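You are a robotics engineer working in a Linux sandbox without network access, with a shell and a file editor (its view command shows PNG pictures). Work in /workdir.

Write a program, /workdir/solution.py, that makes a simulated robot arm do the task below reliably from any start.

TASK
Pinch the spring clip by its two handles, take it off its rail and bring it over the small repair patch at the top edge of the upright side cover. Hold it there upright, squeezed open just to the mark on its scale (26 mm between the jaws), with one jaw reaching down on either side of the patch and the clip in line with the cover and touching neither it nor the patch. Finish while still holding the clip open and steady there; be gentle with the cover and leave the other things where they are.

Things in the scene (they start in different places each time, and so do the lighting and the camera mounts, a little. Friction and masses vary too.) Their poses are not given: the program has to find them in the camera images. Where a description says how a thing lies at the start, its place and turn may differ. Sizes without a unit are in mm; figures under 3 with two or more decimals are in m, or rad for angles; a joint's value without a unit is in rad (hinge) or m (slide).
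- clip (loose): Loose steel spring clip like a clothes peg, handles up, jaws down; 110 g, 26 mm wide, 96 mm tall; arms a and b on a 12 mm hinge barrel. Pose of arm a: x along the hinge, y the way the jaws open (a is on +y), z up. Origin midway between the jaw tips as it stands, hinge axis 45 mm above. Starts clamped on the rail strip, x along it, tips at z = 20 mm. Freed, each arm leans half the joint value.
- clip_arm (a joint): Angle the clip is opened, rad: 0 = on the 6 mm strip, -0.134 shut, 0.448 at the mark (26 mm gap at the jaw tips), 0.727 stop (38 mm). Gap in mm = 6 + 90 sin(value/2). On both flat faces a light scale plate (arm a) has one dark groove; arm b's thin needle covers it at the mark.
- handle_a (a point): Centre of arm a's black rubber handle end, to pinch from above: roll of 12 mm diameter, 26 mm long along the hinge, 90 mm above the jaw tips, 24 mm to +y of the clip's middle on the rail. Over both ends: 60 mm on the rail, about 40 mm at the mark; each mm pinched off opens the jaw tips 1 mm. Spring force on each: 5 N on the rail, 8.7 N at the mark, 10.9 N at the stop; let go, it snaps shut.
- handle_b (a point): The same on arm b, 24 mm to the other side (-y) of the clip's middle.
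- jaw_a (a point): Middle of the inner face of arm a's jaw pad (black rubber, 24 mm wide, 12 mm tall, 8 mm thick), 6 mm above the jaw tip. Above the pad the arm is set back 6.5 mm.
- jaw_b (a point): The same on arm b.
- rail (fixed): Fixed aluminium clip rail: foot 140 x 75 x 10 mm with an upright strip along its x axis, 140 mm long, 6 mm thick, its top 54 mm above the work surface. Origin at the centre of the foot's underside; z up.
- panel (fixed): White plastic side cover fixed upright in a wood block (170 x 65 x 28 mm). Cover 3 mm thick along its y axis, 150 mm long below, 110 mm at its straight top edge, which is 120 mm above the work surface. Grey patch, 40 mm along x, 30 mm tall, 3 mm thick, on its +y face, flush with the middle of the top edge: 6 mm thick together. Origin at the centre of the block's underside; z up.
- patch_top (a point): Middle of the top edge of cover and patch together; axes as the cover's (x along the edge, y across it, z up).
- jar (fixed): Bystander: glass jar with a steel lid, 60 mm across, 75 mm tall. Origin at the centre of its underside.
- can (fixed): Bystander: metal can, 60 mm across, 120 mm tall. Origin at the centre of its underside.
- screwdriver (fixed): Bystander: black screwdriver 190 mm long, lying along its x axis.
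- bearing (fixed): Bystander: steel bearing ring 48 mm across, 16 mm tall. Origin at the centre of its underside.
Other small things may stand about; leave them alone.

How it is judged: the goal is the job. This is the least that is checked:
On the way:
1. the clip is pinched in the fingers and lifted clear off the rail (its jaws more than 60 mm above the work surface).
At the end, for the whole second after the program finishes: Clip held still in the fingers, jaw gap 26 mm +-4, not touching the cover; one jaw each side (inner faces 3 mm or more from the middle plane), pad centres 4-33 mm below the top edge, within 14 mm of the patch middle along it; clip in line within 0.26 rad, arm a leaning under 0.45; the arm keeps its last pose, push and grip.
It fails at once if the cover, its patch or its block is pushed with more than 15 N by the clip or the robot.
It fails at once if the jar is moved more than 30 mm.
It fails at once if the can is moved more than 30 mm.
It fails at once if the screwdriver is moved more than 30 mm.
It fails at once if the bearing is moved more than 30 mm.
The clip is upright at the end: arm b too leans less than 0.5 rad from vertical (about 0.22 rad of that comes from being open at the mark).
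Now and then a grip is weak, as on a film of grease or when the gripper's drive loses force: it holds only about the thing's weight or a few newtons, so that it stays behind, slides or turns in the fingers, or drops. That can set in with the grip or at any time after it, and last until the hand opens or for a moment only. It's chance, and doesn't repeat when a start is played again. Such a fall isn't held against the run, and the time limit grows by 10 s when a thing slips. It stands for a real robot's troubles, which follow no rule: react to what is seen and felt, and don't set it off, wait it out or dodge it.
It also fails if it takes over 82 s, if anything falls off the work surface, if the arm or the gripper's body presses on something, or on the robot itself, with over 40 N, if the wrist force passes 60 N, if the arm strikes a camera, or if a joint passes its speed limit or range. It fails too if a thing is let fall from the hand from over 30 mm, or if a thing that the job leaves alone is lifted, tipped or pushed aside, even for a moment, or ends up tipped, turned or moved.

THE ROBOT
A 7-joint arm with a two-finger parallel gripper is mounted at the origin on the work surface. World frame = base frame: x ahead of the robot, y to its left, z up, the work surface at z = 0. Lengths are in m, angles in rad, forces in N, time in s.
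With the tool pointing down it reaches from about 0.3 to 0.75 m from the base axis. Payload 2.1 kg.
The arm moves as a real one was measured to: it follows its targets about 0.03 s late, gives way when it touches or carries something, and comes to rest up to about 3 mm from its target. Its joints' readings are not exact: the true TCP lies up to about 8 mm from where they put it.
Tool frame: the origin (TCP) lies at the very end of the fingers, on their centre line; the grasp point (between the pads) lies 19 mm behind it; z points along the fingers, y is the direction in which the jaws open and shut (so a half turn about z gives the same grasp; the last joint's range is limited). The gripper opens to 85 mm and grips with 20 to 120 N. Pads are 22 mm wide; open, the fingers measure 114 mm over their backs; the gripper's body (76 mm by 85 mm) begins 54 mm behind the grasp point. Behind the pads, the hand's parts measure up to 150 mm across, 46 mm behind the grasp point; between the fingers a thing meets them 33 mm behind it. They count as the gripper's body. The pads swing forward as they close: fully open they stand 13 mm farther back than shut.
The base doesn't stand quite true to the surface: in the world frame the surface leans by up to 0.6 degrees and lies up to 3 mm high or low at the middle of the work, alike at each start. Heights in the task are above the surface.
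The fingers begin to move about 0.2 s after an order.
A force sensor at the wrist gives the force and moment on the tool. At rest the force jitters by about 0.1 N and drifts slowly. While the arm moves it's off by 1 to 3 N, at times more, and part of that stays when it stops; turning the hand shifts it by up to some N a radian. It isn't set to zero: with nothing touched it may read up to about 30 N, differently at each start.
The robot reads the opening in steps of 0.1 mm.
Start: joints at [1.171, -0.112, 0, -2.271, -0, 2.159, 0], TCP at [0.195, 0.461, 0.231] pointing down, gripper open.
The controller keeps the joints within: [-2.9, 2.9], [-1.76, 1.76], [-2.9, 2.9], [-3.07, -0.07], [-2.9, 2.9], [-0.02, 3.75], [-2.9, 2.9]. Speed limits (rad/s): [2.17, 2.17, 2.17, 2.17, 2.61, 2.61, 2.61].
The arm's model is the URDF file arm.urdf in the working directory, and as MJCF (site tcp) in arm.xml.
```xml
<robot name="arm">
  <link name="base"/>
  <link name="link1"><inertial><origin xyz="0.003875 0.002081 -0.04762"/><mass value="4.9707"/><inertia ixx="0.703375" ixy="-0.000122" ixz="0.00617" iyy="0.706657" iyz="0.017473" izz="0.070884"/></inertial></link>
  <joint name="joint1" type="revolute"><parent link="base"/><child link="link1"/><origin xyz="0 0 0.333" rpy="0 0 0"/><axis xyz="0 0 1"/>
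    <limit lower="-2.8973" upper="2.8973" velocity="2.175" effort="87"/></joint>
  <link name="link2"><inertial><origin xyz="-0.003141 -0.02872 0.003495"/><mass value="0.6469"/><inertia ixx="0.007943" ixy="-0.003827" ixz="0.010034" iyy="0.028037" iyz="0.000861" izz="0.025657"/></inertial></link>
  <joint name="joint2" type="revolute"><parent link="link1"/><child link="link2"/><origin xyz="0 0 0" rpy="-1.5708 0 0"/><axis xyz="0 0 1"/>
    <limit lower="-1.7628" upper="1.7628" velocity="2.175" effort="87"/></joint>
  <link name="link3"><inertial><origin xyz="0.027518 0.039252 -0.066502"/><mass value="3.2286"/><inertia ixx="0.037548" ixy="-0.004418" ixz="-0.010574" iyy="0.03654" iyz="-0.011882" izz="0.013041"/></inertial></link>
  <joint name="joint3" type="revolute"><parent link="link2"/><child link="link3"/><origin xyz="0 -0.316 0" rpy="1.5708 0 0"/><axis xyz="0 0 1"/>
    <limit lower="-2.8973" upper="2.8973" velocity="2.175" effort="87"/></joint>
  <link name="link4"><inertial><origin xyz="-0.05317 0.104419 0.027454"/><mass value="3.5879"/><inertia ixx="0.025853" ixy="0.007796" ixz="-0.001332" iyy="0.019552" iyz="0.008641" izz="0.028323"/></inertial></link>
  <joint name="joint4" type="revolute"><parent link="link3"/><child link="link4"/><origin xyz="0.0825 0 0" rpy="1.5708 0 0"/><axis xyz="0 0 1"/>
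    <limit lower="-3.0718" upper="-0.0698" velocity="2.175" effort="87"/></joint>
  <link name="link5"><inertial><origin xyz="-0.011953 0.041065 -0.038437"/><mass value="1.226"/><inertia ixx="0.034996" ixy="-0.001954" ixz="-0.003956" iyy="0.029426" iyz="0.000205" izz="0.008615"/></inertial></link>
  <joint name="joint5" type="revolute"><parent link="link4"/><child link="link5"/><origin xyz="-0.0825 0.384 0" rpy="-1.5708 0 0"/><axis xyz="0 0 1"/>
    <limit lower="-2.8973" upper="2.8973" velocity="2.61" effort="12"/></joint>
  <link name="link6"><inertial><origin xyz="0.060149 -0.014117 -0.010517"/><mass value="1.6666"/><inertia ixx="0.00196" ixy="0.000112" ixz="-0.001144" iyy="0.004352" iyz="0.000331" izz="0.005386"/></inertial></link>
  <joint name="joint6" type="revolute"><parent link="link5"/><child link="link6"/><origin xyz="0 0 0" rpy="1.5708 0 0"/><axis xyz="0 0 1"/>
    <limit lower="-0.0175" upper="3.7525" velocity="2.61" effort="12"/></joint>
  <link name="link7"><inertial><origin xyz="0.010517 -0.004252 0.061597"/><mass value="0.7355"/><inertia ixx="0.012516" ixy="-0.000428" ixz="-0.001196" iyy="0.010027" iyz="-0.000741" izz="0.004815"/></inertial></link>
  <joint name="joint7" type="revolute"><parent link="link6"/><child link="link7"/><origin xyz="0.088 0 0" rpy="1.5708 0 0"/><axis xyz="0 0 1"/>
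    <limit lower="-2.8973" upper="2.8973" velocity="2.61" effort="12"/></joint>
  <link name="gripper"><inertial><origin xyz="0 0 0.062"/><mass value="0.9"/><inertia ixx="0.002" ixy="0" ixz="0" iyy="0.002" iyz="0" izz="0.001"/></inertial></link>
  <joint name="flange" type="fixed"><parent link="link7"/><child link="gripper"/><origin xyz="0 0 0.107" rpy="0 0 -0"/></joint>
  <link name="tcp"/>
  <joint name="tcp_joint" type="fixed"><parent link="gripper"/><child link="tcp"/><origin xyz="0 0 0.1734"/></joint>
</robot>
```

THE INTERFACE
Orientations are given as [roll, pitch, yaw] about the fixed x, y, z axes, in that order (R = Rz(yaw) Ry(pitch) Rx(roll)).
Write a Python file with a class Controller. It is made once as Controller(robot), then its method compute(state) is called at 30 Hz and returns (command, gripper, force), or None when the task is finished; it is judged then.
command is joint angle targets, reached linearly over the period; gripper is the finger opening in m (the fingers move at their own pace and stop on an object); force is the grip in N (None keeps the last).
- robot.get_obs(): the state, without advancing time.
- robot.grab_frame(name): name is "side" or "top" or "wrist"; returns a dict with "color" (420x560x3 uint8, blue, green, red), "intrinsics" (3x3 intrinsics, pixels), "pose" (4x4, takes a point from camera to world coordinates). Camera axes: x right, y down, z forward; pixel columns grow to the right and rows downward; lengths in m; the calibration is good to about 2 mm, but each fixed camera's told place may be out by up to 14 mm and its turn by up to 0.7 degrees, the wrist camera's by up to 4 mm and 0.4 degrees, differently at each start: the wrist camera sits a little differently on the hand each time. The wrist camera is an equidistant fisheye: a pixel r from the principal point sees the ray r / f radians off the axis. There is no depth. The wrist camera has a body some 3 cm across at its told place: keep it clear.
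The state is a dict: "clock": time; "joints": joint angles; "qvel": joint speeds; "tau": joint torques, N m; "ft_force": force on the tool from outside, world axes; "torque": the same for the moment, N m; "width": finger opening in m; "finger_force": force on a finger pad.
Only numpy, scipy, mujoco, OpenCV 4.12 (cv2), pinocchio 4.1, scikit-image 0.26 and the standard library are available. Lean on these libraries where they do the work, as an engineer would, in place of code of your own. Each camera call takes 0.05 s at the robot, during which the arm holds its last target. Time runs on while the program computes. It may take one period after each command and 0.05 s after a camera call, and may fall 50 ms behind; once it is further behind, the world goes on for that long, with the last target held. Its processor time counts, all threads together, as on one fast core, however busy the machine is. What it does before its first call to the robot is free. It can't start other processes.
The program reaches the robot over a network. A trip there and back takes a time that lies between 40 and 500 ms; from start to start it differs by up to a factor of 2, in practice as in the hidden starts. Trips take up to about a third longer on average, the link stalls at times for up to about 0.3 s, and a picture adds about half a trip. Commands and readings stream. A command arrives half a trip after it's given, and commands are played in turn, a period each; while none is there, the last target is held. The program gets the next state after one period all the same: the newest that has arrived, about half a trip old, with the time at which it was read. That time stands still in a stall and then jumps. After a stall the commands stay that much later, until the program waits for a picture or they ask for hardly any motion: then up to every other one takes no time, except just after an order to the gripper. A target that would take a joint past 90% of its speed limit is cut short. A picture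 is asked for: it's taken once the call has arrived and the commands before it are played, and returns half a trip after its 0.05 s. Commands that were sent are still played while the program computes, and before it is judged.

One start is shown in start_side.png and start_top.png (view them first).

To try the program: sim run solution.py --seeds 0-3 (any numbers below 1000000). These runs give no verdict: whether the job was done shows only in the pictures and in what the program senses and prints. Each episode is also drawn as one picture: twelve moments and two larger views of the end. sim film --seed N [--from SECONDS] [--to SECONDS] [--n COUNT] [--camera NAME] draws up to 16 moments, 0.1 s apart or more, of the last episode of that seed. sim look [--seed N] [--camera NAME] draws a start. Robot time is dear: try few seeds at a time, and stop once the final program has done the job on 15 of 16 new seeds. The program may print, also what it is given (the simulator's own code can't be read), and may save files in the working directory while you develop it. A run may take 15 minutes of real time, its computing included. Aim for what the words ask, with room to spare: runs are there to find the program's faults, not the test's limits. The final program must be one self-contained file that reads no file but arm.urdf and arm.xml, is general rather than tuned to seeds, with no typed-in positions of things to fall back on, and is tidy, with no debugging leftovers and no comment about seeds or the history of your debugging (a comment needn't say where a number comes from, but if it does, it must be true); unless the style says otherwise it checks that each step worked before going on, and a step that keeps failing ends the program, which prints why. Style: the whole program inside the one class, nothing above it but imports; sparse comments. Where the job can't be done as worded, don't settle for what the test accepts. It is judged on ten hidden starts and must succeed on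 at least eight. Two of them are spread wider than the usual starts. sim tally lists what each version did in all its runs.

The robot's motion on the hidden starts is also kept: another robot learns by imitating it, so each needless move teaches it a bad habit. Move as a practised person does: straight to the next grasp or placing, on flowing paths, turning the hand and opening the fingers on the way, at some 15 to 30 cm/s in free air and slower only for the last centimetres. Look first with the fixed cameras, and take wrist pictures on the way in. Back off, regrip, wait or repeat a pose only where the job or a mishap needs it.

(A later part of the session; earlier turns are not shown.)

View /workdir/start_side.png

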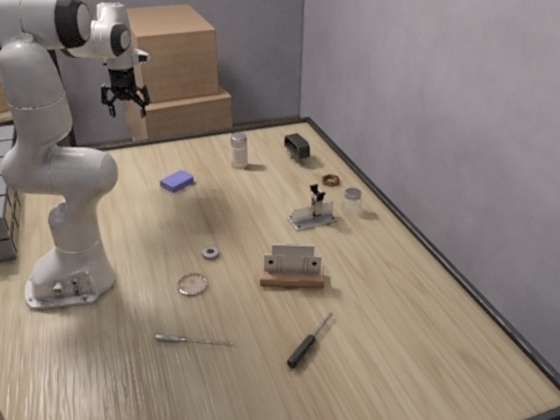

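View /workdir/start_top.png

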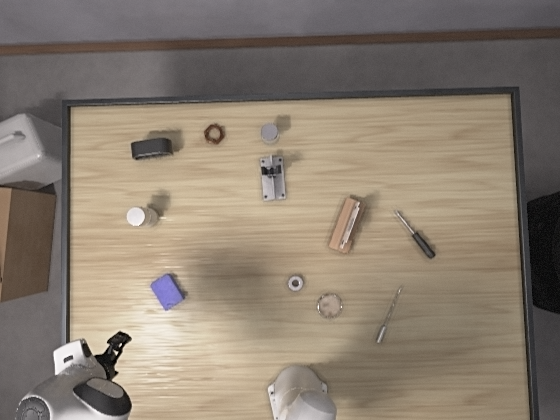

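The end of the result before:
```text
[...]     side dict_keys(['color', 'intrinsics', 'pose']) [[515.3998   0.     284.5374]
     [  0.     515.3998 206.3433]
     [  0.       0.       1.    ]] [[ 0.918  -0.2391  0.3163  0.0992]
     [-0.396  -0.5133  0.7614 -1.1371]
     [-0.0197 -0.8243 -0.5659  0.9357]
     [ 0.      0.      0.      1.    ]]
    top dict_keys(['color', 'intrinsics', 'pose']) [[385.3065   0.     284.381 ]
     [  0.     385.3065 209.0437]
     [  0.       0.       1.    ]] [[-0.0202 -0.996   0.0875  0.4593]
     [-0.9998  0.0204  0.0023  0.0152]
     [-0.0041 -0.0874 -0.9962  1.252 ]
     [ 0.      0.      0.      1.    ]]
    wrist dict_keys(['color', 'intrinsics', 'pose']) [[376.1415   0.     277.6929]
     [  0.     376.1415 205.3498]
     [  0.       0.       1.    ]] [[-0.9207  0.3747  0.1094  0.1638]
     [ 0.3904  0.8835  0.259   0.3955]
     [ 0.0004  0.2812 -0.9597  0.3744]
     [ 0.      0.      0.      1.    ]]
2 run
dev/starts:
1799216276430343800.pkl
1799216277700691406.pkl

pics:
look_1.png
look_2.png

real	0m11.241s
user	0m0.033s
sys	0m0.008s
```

```bash
cd /workdir; for s in 2 3 4 5 6 7 8 9 10; do for c in top side; do p=$(sim look --seed $s --camera $c | awk '{print $2}'); mkdir -p dev/looks; mv $p dev/looks/${c}_$s.png; done; done; python -c "
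import cv2,numpy as np
for c in ('top','side'):
    I=[cv2.imread(f'dev/looks/{c}_{s}.png') for s in range(2,11)]
    cv2.imwrite(f'dev/m_{c}.png',np.vstack([np.hstack(I[i*3:i*3+3]) for i in range(3)]))
"
```

View /workdir/dev/m_top.png

View /workdir/dev/m_side.png

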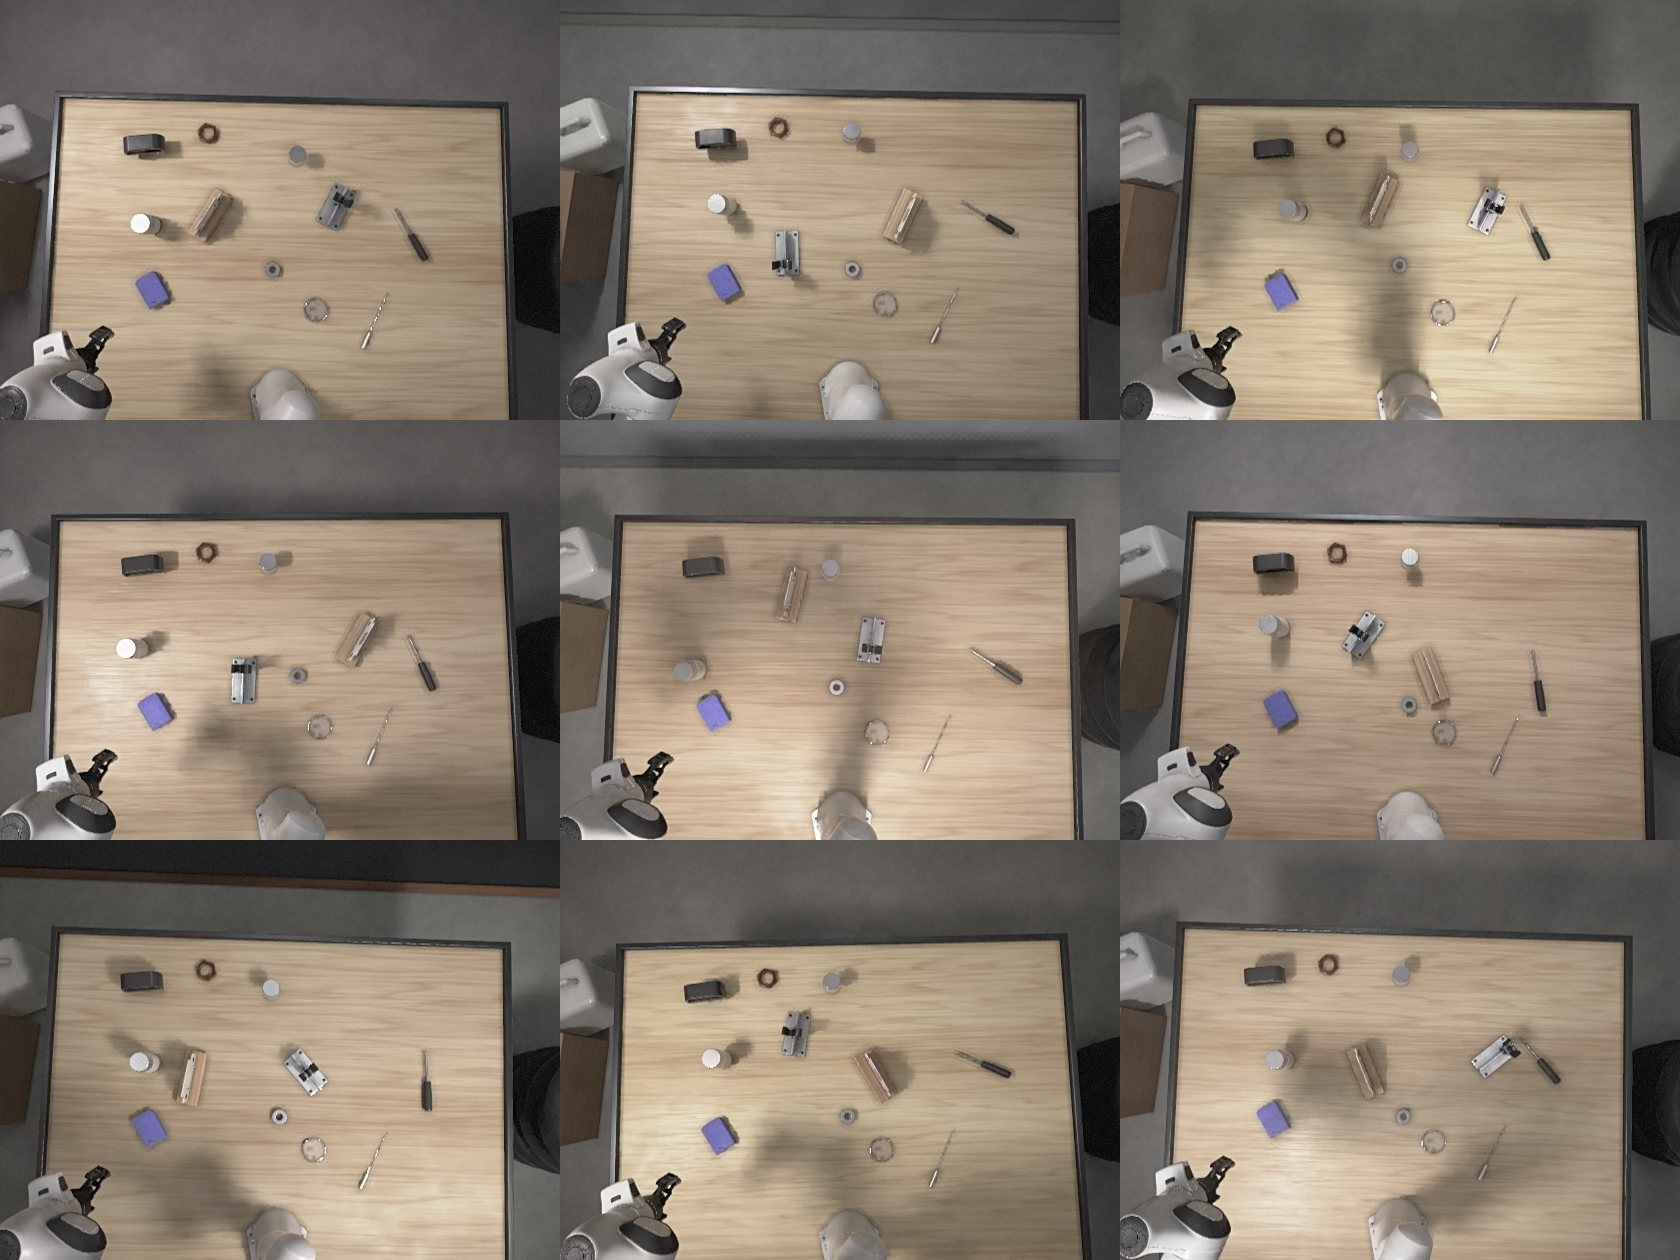

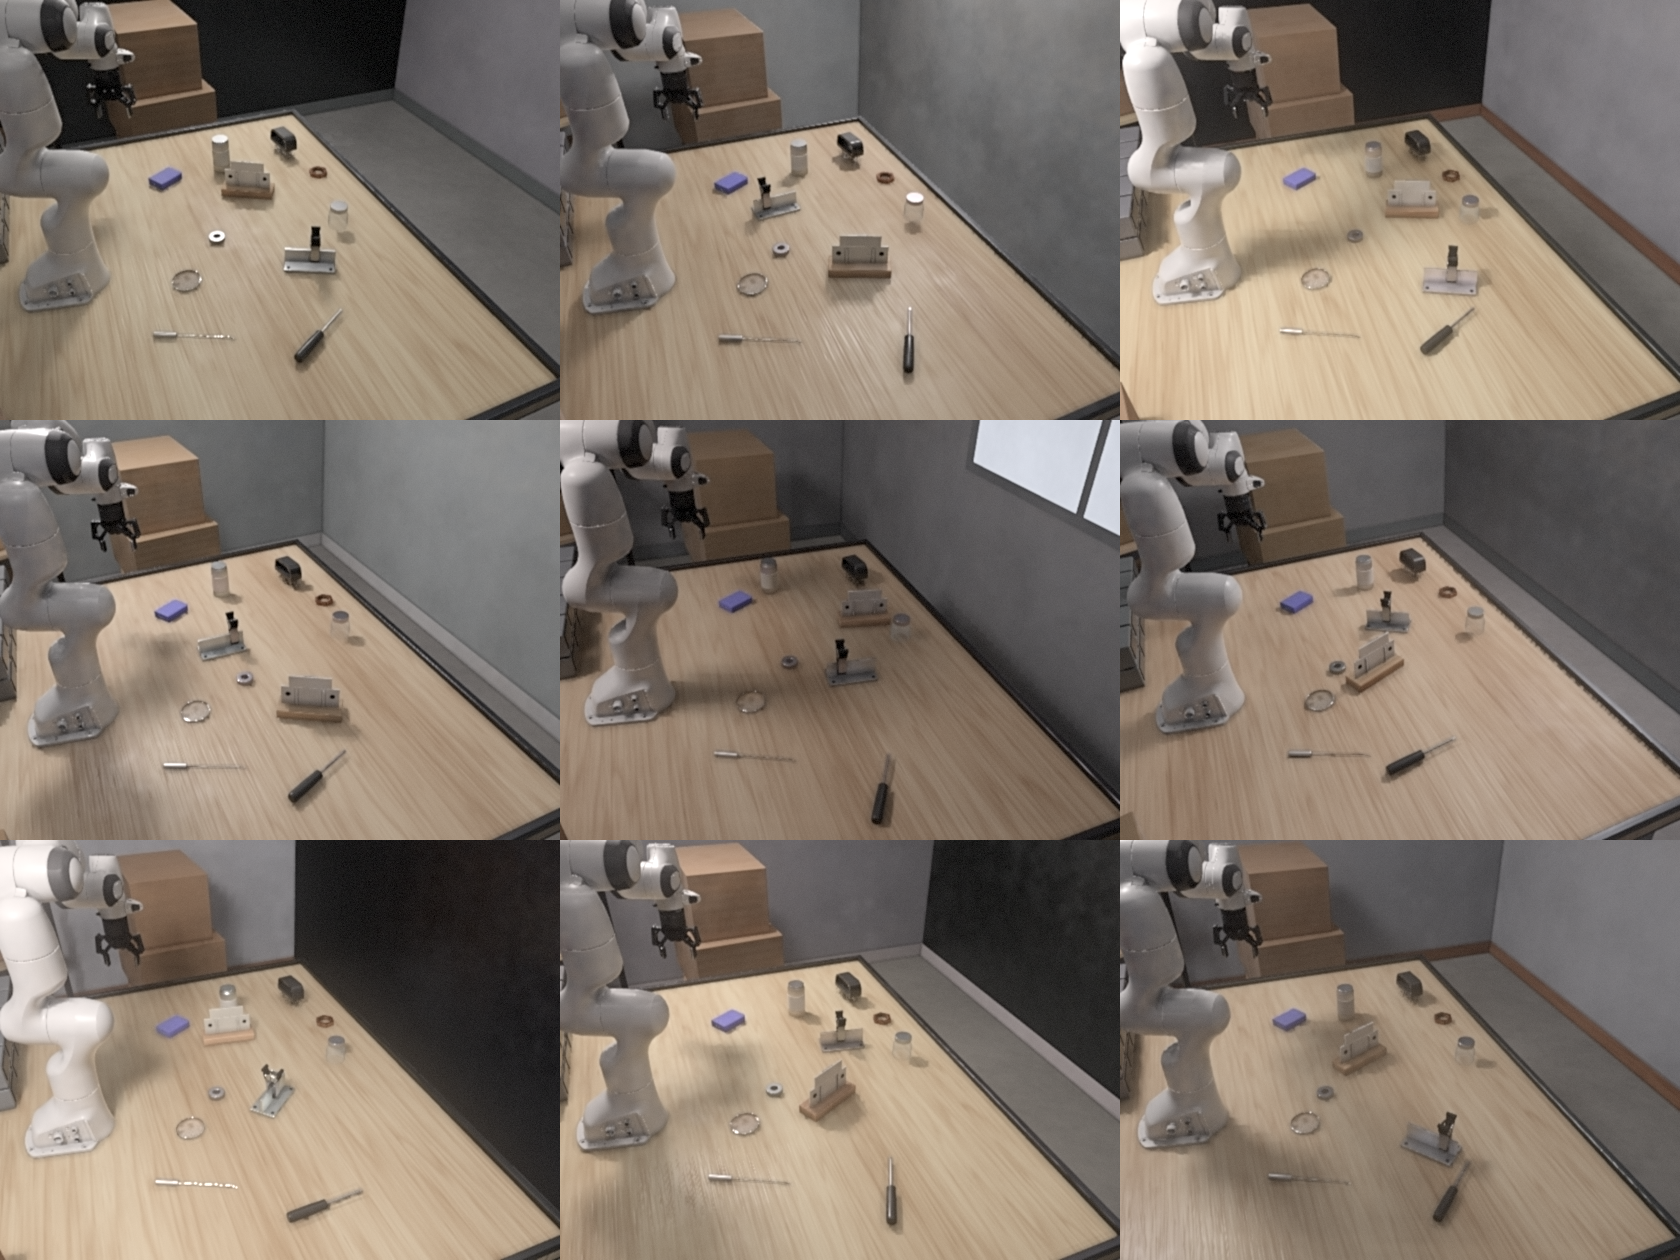

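```bash
cd /workdir; cat > dev/z.py <<'E'
import pickle,glob,cv2,numpy as np
f=sorted(glob.glob('dev/starts/*.pkl'))
d=pickle.load(open(f[0],'rb'))
a=cv2.resize(d['top']['color'][140:270,240:380],None,fx=6,fy=6,interpolation=cv2.INTER_CUBIC)
b=cv2.resize(d['side']['color'][170:300,240:380],None,fx=6,fy=6,interpolation=cv2.INTER_CUBIC)
cv2.imwrite('dev/z.png',np.hstack([a,b]))
def bp(fr,u,v,z):
    r=fr['pose'][:3,:3]@np.linalg.inv(fr['intrinsics'])@[u,v,1];o=fr['pose'][:3,3]
    return o+r*(z-o[2])/r[2]
for p in [(273,158,.01),(274,199,.01),(273,171,.11),(357,203,.12),(343,245,.12)]: print(bp(d['top'],*p))
E
python dev/z.py
```

View /workdir/dev/z.png

```text
[0.73686883 0.05194771 0.01      ]
[0.60175251 0.05107997 0.01      ]
[0.6748947  0.04968715 0.11      ]
[ 0.57220725 -0.19679596  0.12      ]
[ 0.44968899 -0.1513865   0.12      ]
```

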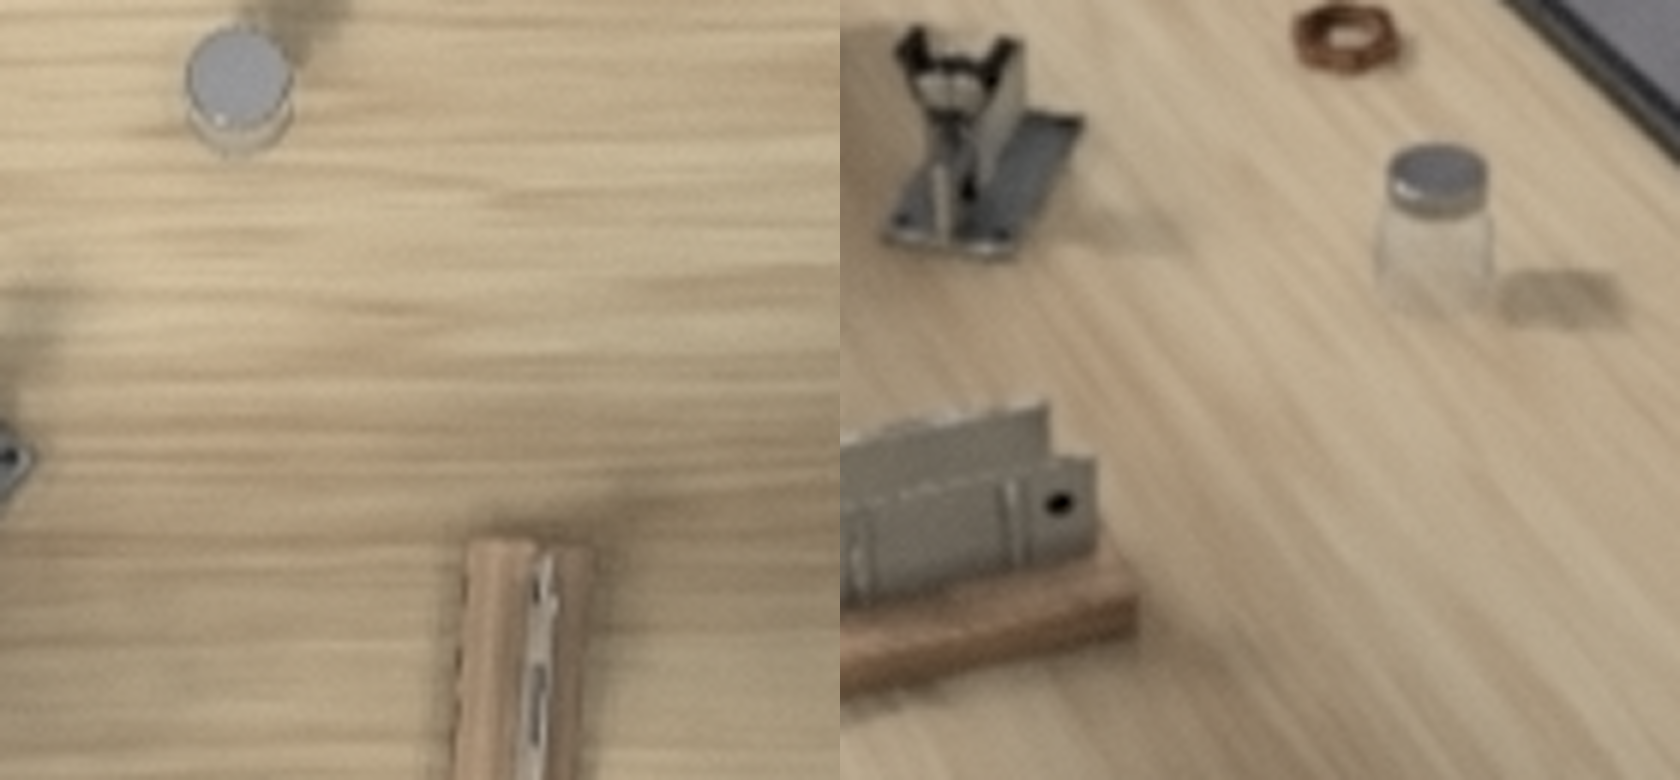

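```bash
cd /workdir; cat > dev/explore.py <<'E'
import pickle, time, numpy as np, mujoco
from scipy.spatial.transform import Rotation as Rot
class Controller:
    def __init__(s, robot):
        s.r=robot; s.m=mujoco.MjModel.from_xml_path('arm.xml'); s.d=mujoco.MjData(s.m); s.g=None; s.log=[]; s.fr=[]; s.w=.085
    def fk(s,q):
        s.d.qpos[:]=q; mujoco.mj_kinematics(s.m,s.d); mujoco.mj_comPos(s.m,s.d)
        return s.d.site_xpos[0].copy(), s.d.site_xmat[0].reshape(3,3).copy()
    def ik(s,p,R,q):
        q=q.copy(); J=np.zeros((6,7))
        for i in range(20):
            pp,RR=s.fk(q); e=np.r_[p-pp,Rot.from_matrix(R@RR.T).as_rotvec()]
            if np.abs(e).max()<1e-6: break
            mujoco.mj_jacSite(s.m,s.d,J[:3],J[3:],0)
            q+=J.T@np.linalg.solve(J@J.T+1e-5*np.eye(6),e)
        return q
    def go(s,p,yaw,pitch=0,roll=0,T=None):
        R=Rot.from_euler('xyz',[np.pi+roll,pitch,yaw]).as_matrix(); p=np.array(p)
        p0,R0=s.fk(s.q); rv=Rot.from_matrix(R@R0.T).as_rotvec()
        T=T or max(.6,np.linalg.norm(p-p0)/.2,np.linalg.norm(rv)/.8); n=int(T*30)
        for i in range(1,n+1):
            t=i/n; u=t**3*(10-15*t+6*t*t)
            s.q=s.ik(p0+u*(p-p0),Rot.from_rotvec(u*rv).as_matrix()@R0,s.q); yield
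    def wait(s,n):
        for i in range(n): yield
    def snap(s,name='wrist'):
        yield from s.wait(5)
        f=s.r.grab_frame(name); f['state']=s.r.get_obs(); f['q']=s.q.copy(); f['name']=name; s.fr.append(f)
    def run(s):
        s.q=s.st['joints'].copy()
        yield from s.snap()
        yield from s.go([.675,.05,.22],0); yield from s.snap()
        yield from s.go([.675,.05,.145],0); yield from s.snap()
        yield from s.go([.64,.05,.14],0,-.6); yield from s.snap()
        yield from s.go([.65,.0,.15],1.2,-.5); yield from s.snap()
        yield from s.go([.51,-.174,.28],-.35); yield from s.snap()
        yield from s.go([.51,-.174,.22],-.35); yield from s.snap()
        yield from s.go([.52,-.14,.16],-1.7,-.6); yield from s.snap()
        pickle.dump((s.fr,s.log),open('dev/ex1.pkl','wb'))
    def compute(s, st):
        s.st=st
        if s.g is None: s.g=s.run()
        try: next(s.g)
        except StopIteration: return None
        s.log.append((st,s.q.copy()))
        return s.q,s.w,20
E
sim run dev/explore.py --seeds 0; python -c "
import pickle,cv2,numpy as np
fr,log=pickle.load(open('dev/ex1.pkl','rb'))
I=[f['color'] for f in fr]; I.append(I[0]*0)
cv2.imwrite('dev/z.png',np.vstack([np.hstack(I[i*3:i*3+3]) for i in range(3)]))
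"
```

View /workdir/dev/z.png

```text
seed 0: ran (18.57 s)
  peaks (forces smoothed over 0.04 s; joint_speed as a share of its limit): {'wrist_N': 4.47, 'joint_speed': 0.98}
seed 0 drawn, picture: /workdir/pics/film_3_0.png
1 run
```

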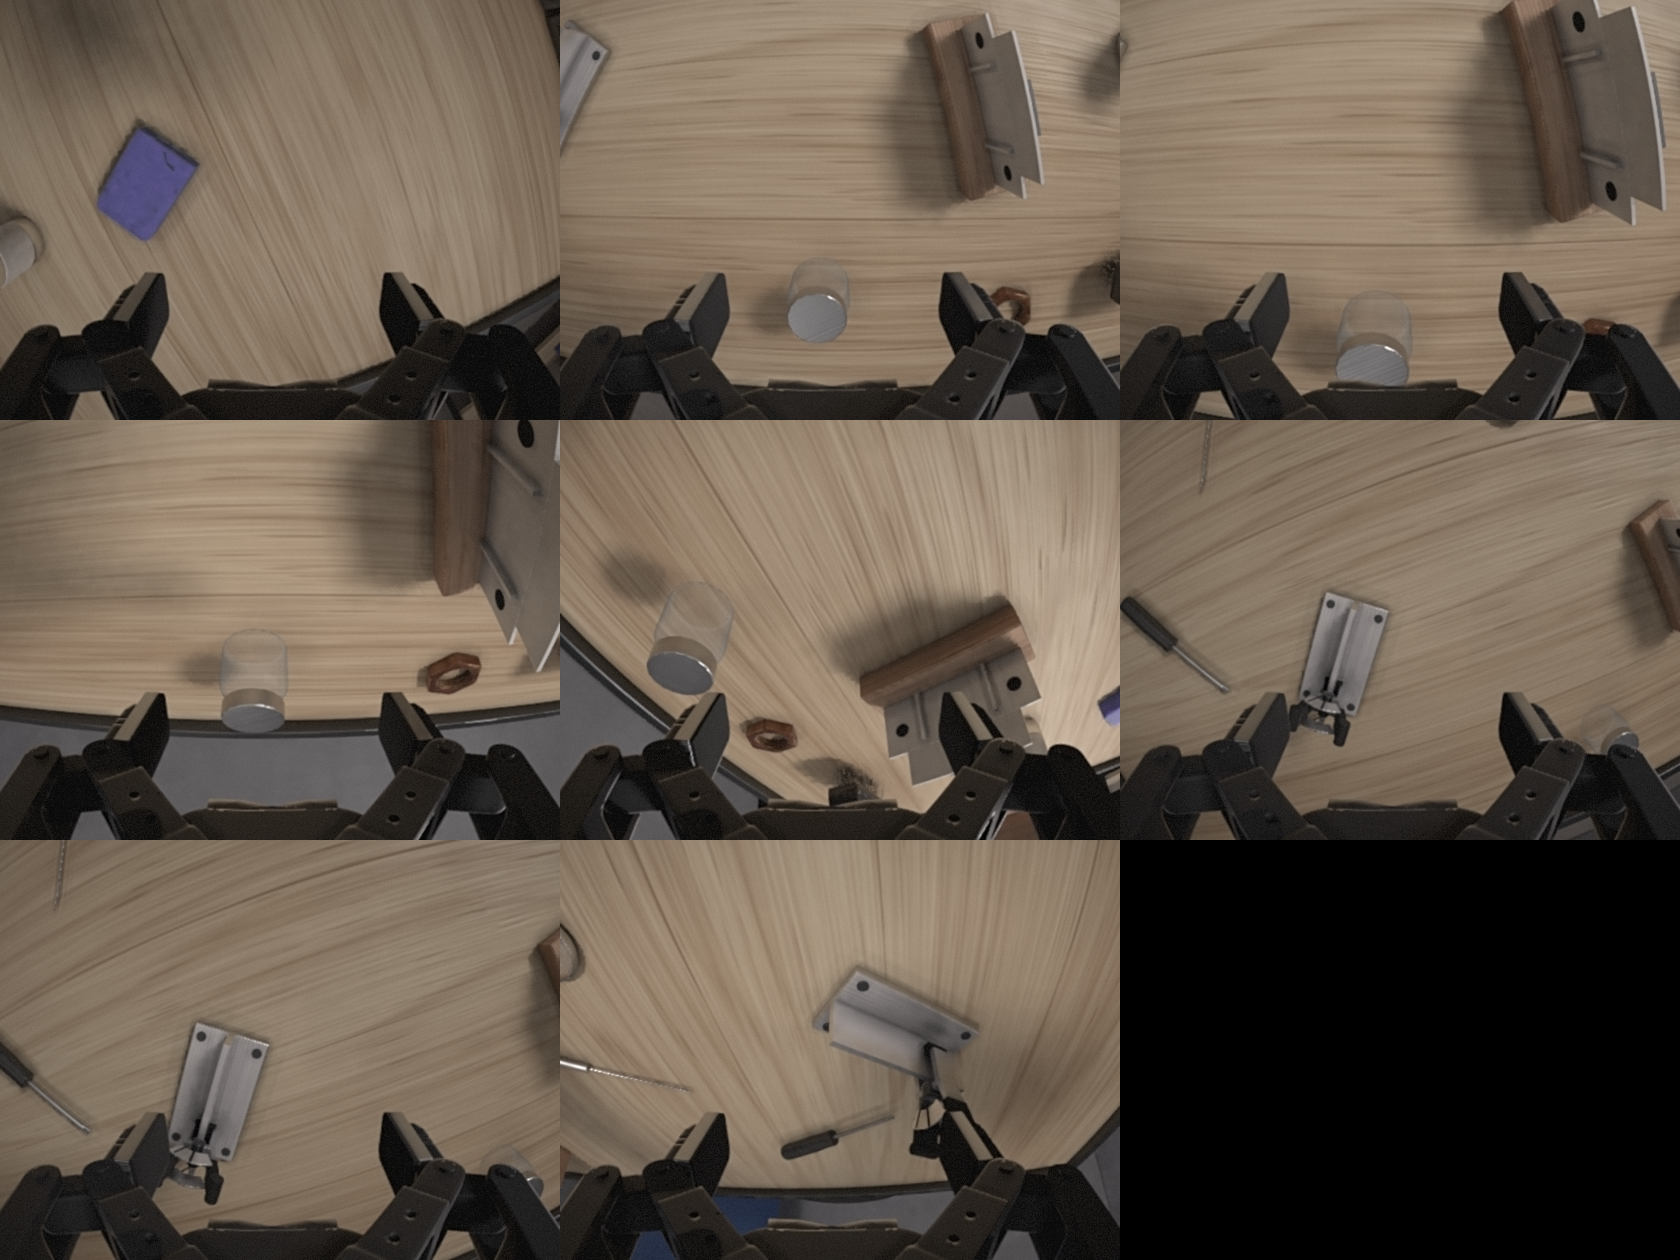

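```bash
cd /workdir; cat > dev/z.py <<'E'
import pickle,glob,cv2,numpy as np
np.set_printoptions(precision=4,suppress=True,linewidth=160)
fr,log=pickle.load(open('dev/ex1.pkl','rb'))
Q=np.array([l[1] for l in log]); V=np.array([l[0]['qvel'] for l in log]); t=np.array([l[0]['clock'] for l in log])
print(np.abs(np.diff(Q,axis=0)).max(0)*30, np.abs(V).max(0), np.abs(V).argmax(0))
print(t[:60])
import mujoco
m=mujoco.MjModel.from_xml_path('arm.xml'); d=mujoco.MjData(m)
def fk(q):
    d.qpos[:]=q; mujoco.mj_kinematics(m,d); T=np.eye(4); T[:3,3]=d.site_xpos[0]; T[:3,:3]=d.site_xmat[0].reshape(3,3); return T
for f in fr:
    print(f['state']['clock'],(fk(f['state']['joints'])-fk(f['q']))[:3,3], (np.linalg.inv(fk(f['state']['joints']))@f['pose'])[:3].ravel(), f['state']['ft_force'])
f=sorted(glob.glob('dev/starts/*.pkl'))
D=pickle.load(open(f[1],'rb'))
a=cv2.resize(fr[6]['color'][170:380,120:330],None,fx=4,fy=4,interpolation=cv2.INTER_CUBIC)
b=cv2.resize(fr[7]['color'][120:330,240:450],None,fx=4,fy=4,interpolation=cv2.INTER_CUBIC)
cv2.imwrite('dev/z.png',np.vstack([np.hstack([a,b]),np.hstack([D['top']['color'],D['side']['color'],D['wrist']['color']])]))
E
python dev/z.py
```

View /workdir/dev/z.png

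View /workdir/pics/film_3_0.png

```text
[2.6716 0.9148 2.492  1.9579 1.1984 2.7505 2.5832] [2.1215 1.0197 1.8981 2.047  1.0791 2.5051 2.5194] [180 151 180 151 333 152 191]
[0.     0.     0.     0.     0.     0.     0.6833 0.7167 0.7667 0.8    0.8167 0.85   0.8833 0.9417 0.975  1.0083 1.0417 1.075  1.1083 1.1167 1.1417 1.175
 1.2083 1.225  1.2583 1.2917 1.3833 1.4167 1.4333 1.4667 1.5    1.5417 1.575  1.6083 1.625  1.65   1.6833 1.7167 1.7333 1.7667 1.8    1.8667 1.9    1.925
 1.9333 1.9667 2.     2.075  2.1083 2.125  2.1333 2.1667 2.2    2.2333 2.2667 2.3    2.3333 2.3917 2.425  2.475 ]
0.65 [-0.0001 -0.0003 -0.0004] [ 0.0013  0.9591  0.2829 -0.0711 -1.      0.0013 -0.0001 -0.0031 -0.0005 -0.2829  0.9591 -0.1436] [  4.8728   9.2463 -15.6545]
4.75 [-0.0008 -0.0002 -0.0007] [ 0.0013  0.9591  0.2829 -0.0712 -1.      0.0013 -0.0001 -0.0031 -0.0005 -0.2829  0.9592 -0.1436] [  9.2679   5.2614 -15.7566]
6.1917 [-0.0008 -0.0002 -0.0004] [ 0.0012  0.9581  0.2864 -0.0706 -1.      0.0014 -0.0003 -0.0032 -0.0007 -0.2864  0.9581 -0.1443] [  9.1987   5.3549 -16.193 ]
7.7417 [-0.0009  0.     -0.0007] [ 0.0027  0.9575  0.2885 -0.0699 -1.      0.0019  0.003  -0.0023  0.0023 -0.2885  0.9575 -0.1429] [  8.3666   5.4052 -13.1474]
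10.1 [-0.0005 -0.0002 -0.0005] [ 0.0013  0.9592  0.2829 -0.0712 -1.      0.0013 -0.0001 -0.0031 -0.0005 -0.2829  0.9592 -0.1436] [  4.3532   8.6991 -12.9824]
12.9417 [ 0.0003  0.0007 -0.0012] [ 0.0013  0.9592  0.2829 -0.0712 -1.      0.0013 -0.0001 -0.0031 -0.0005 -0.2829  0.9592 -0.1436] [  9.4665   3.5198 -15.9467]
14.3417 [-0.0002 -0.0001 -0.0004] [ 0.0013  0.9588  0.2841 -0.0709 -1.      0.0014 -0.0003 -0.0029 -0.0006 -0.2841  0.9588 -0.1435] [  8.9846   3.4744 -15.7702]
17.05 [-0.0004  0.0004 -0.0005] [ 0.0013  0.9591  0.2829 -0.0711 -1.      0.0014 -0.0001 -0.0031 -0.0005 -0.2829  0.9591 -0.1435] [  4.4531  -0.5606 -12.8624]
```

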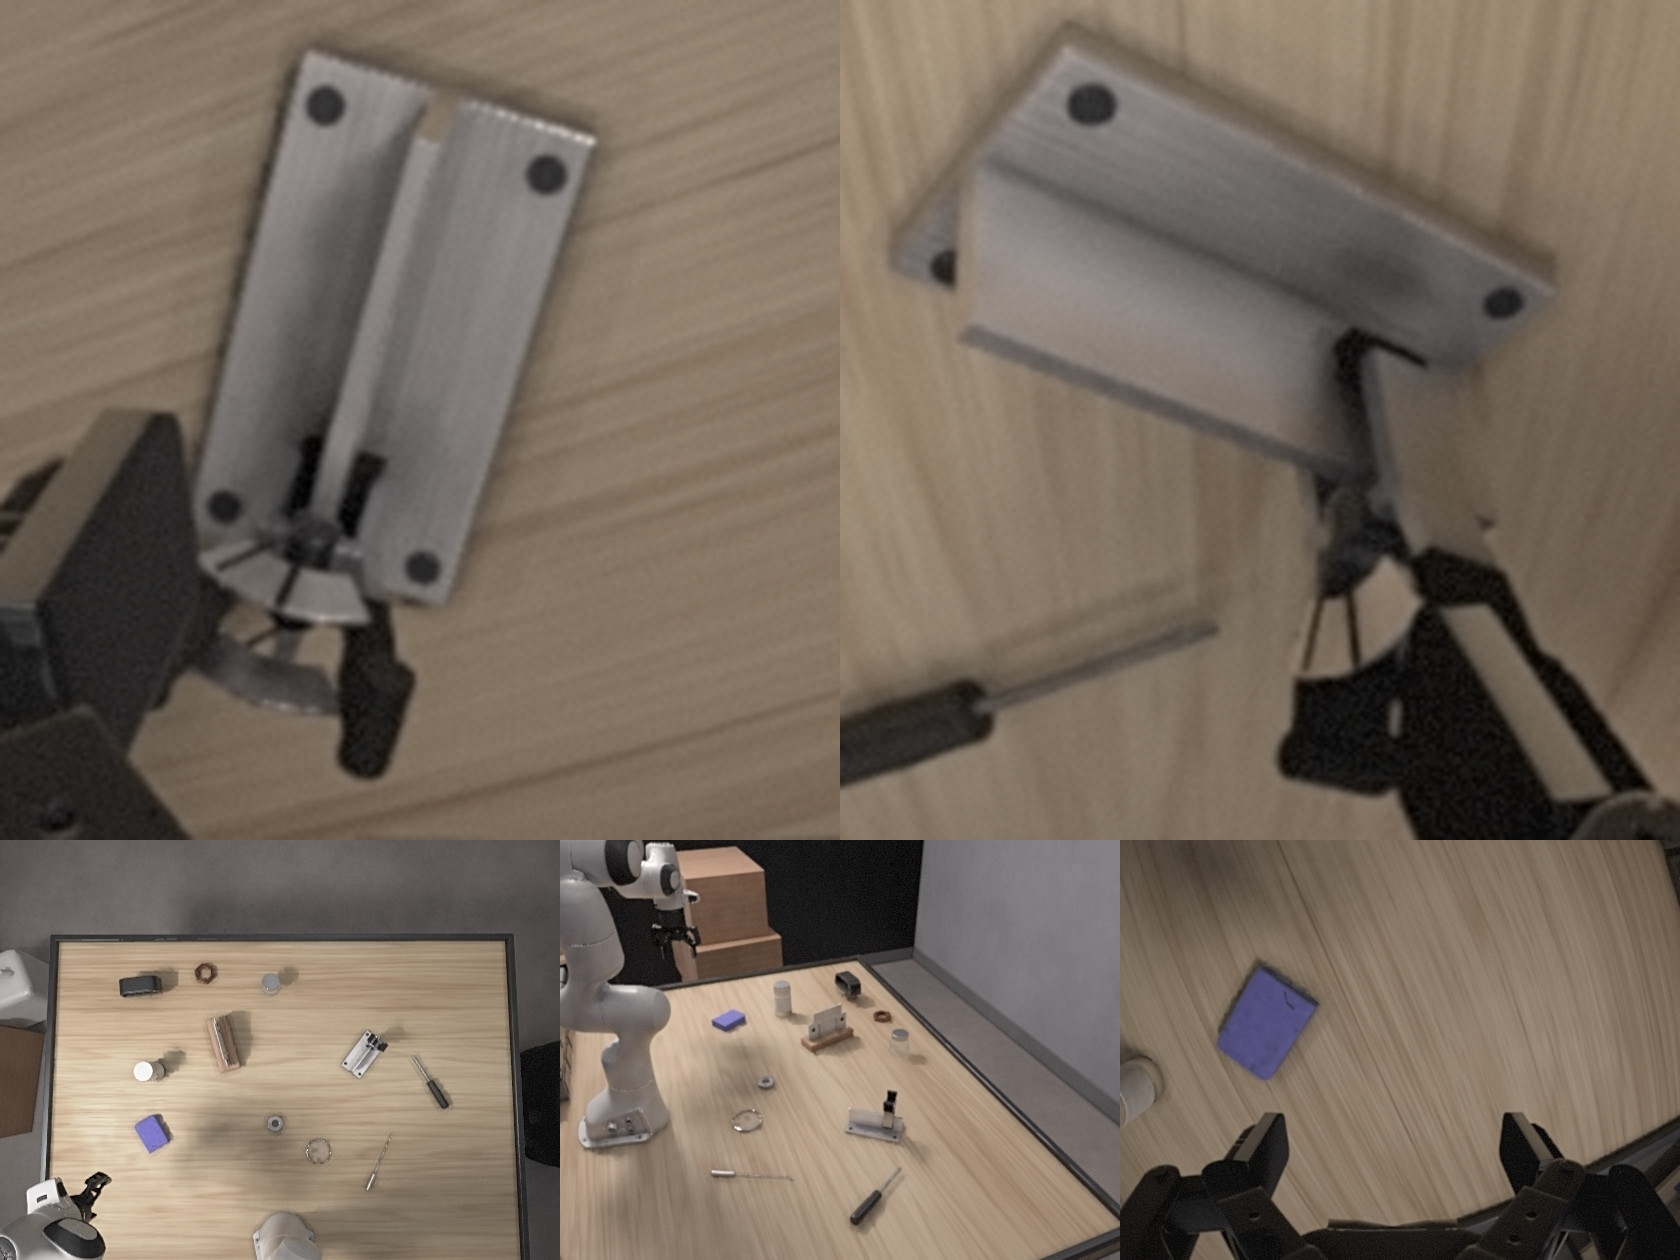

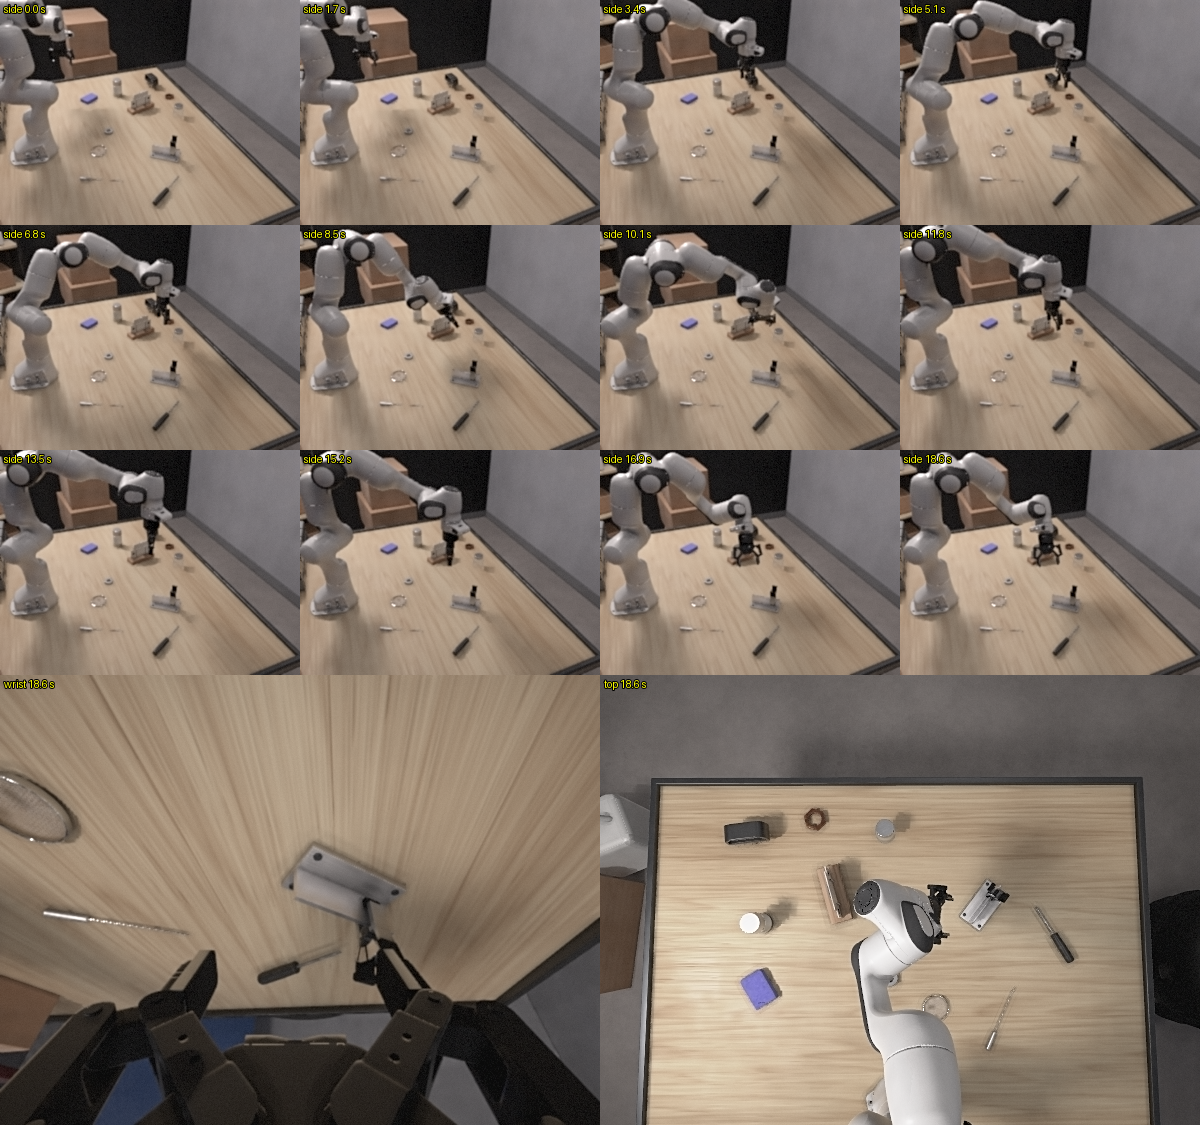

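```bash
cd /workdir; (for s in $(seq 11 50); do for c in top side; do p=$(sim look --seed $s --camera $c | awk '{print $2}'); mv $p dev/looks/${c}_$s.png; done; done); cat > dev/z.py <<'E'
import cv2,numpy as np
rows=[]
for s in (2,4,6,7,8,10):
    r=[]
    for c,sl in (('top',np.s_[100:330,100:450]),('side',np.s_[110:340,120:400])):
        I=cv2.imread(f'dev/looks/{c}_{s}.png')[sl]
        L=np.log(cv2.GaussianBlur(I.astype(np.float32),(0,0),.8)+8)
        a=L[...,2]-L[...,1]; b=L[...,1]-L[...,0]
        am,bm=np.median(a),np.median(b); print(s,c,am,bm)
        u=np.array([am,bm])/np.hypot(am,bm)
        sat=(a*u[0]+b*u[1])/np.hypot(am,bm); red=a*u[1]-b*u[0]
        g=lambda x:cv2.cvtColor(np.clip(x,0,255).astype(np.uint8),cv2.COLOR_GRAY2BGR)
        r+=[g(sat*128),g(128+red*1200)]
        if c=='top': r.insert(0,I)
    rows.append(np.hstack(r))
cv2.imwrite('dev/z.png',np.vstack(rows))
E
python dev/z.py
```

View /workdir/dev/z.png

```text
2 top 0.1192708 0.16626382
2 side 0.09169936 0.14217806
4 top 0.10326862 0.18233275
4 side 0.10653472 0.16973996
6 top 0.13341236 0.15765238
6 side 0.15073156 0.15515351
7 top 0.13516736 0.14880228
7 side 0.13463235 0.13686967
8 top 0.11581302 0.16080737
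8 side 0.11651611 0.15715122
10 top 0.11119938 0.14858222
10 side 0.11691737 0.1440041
```

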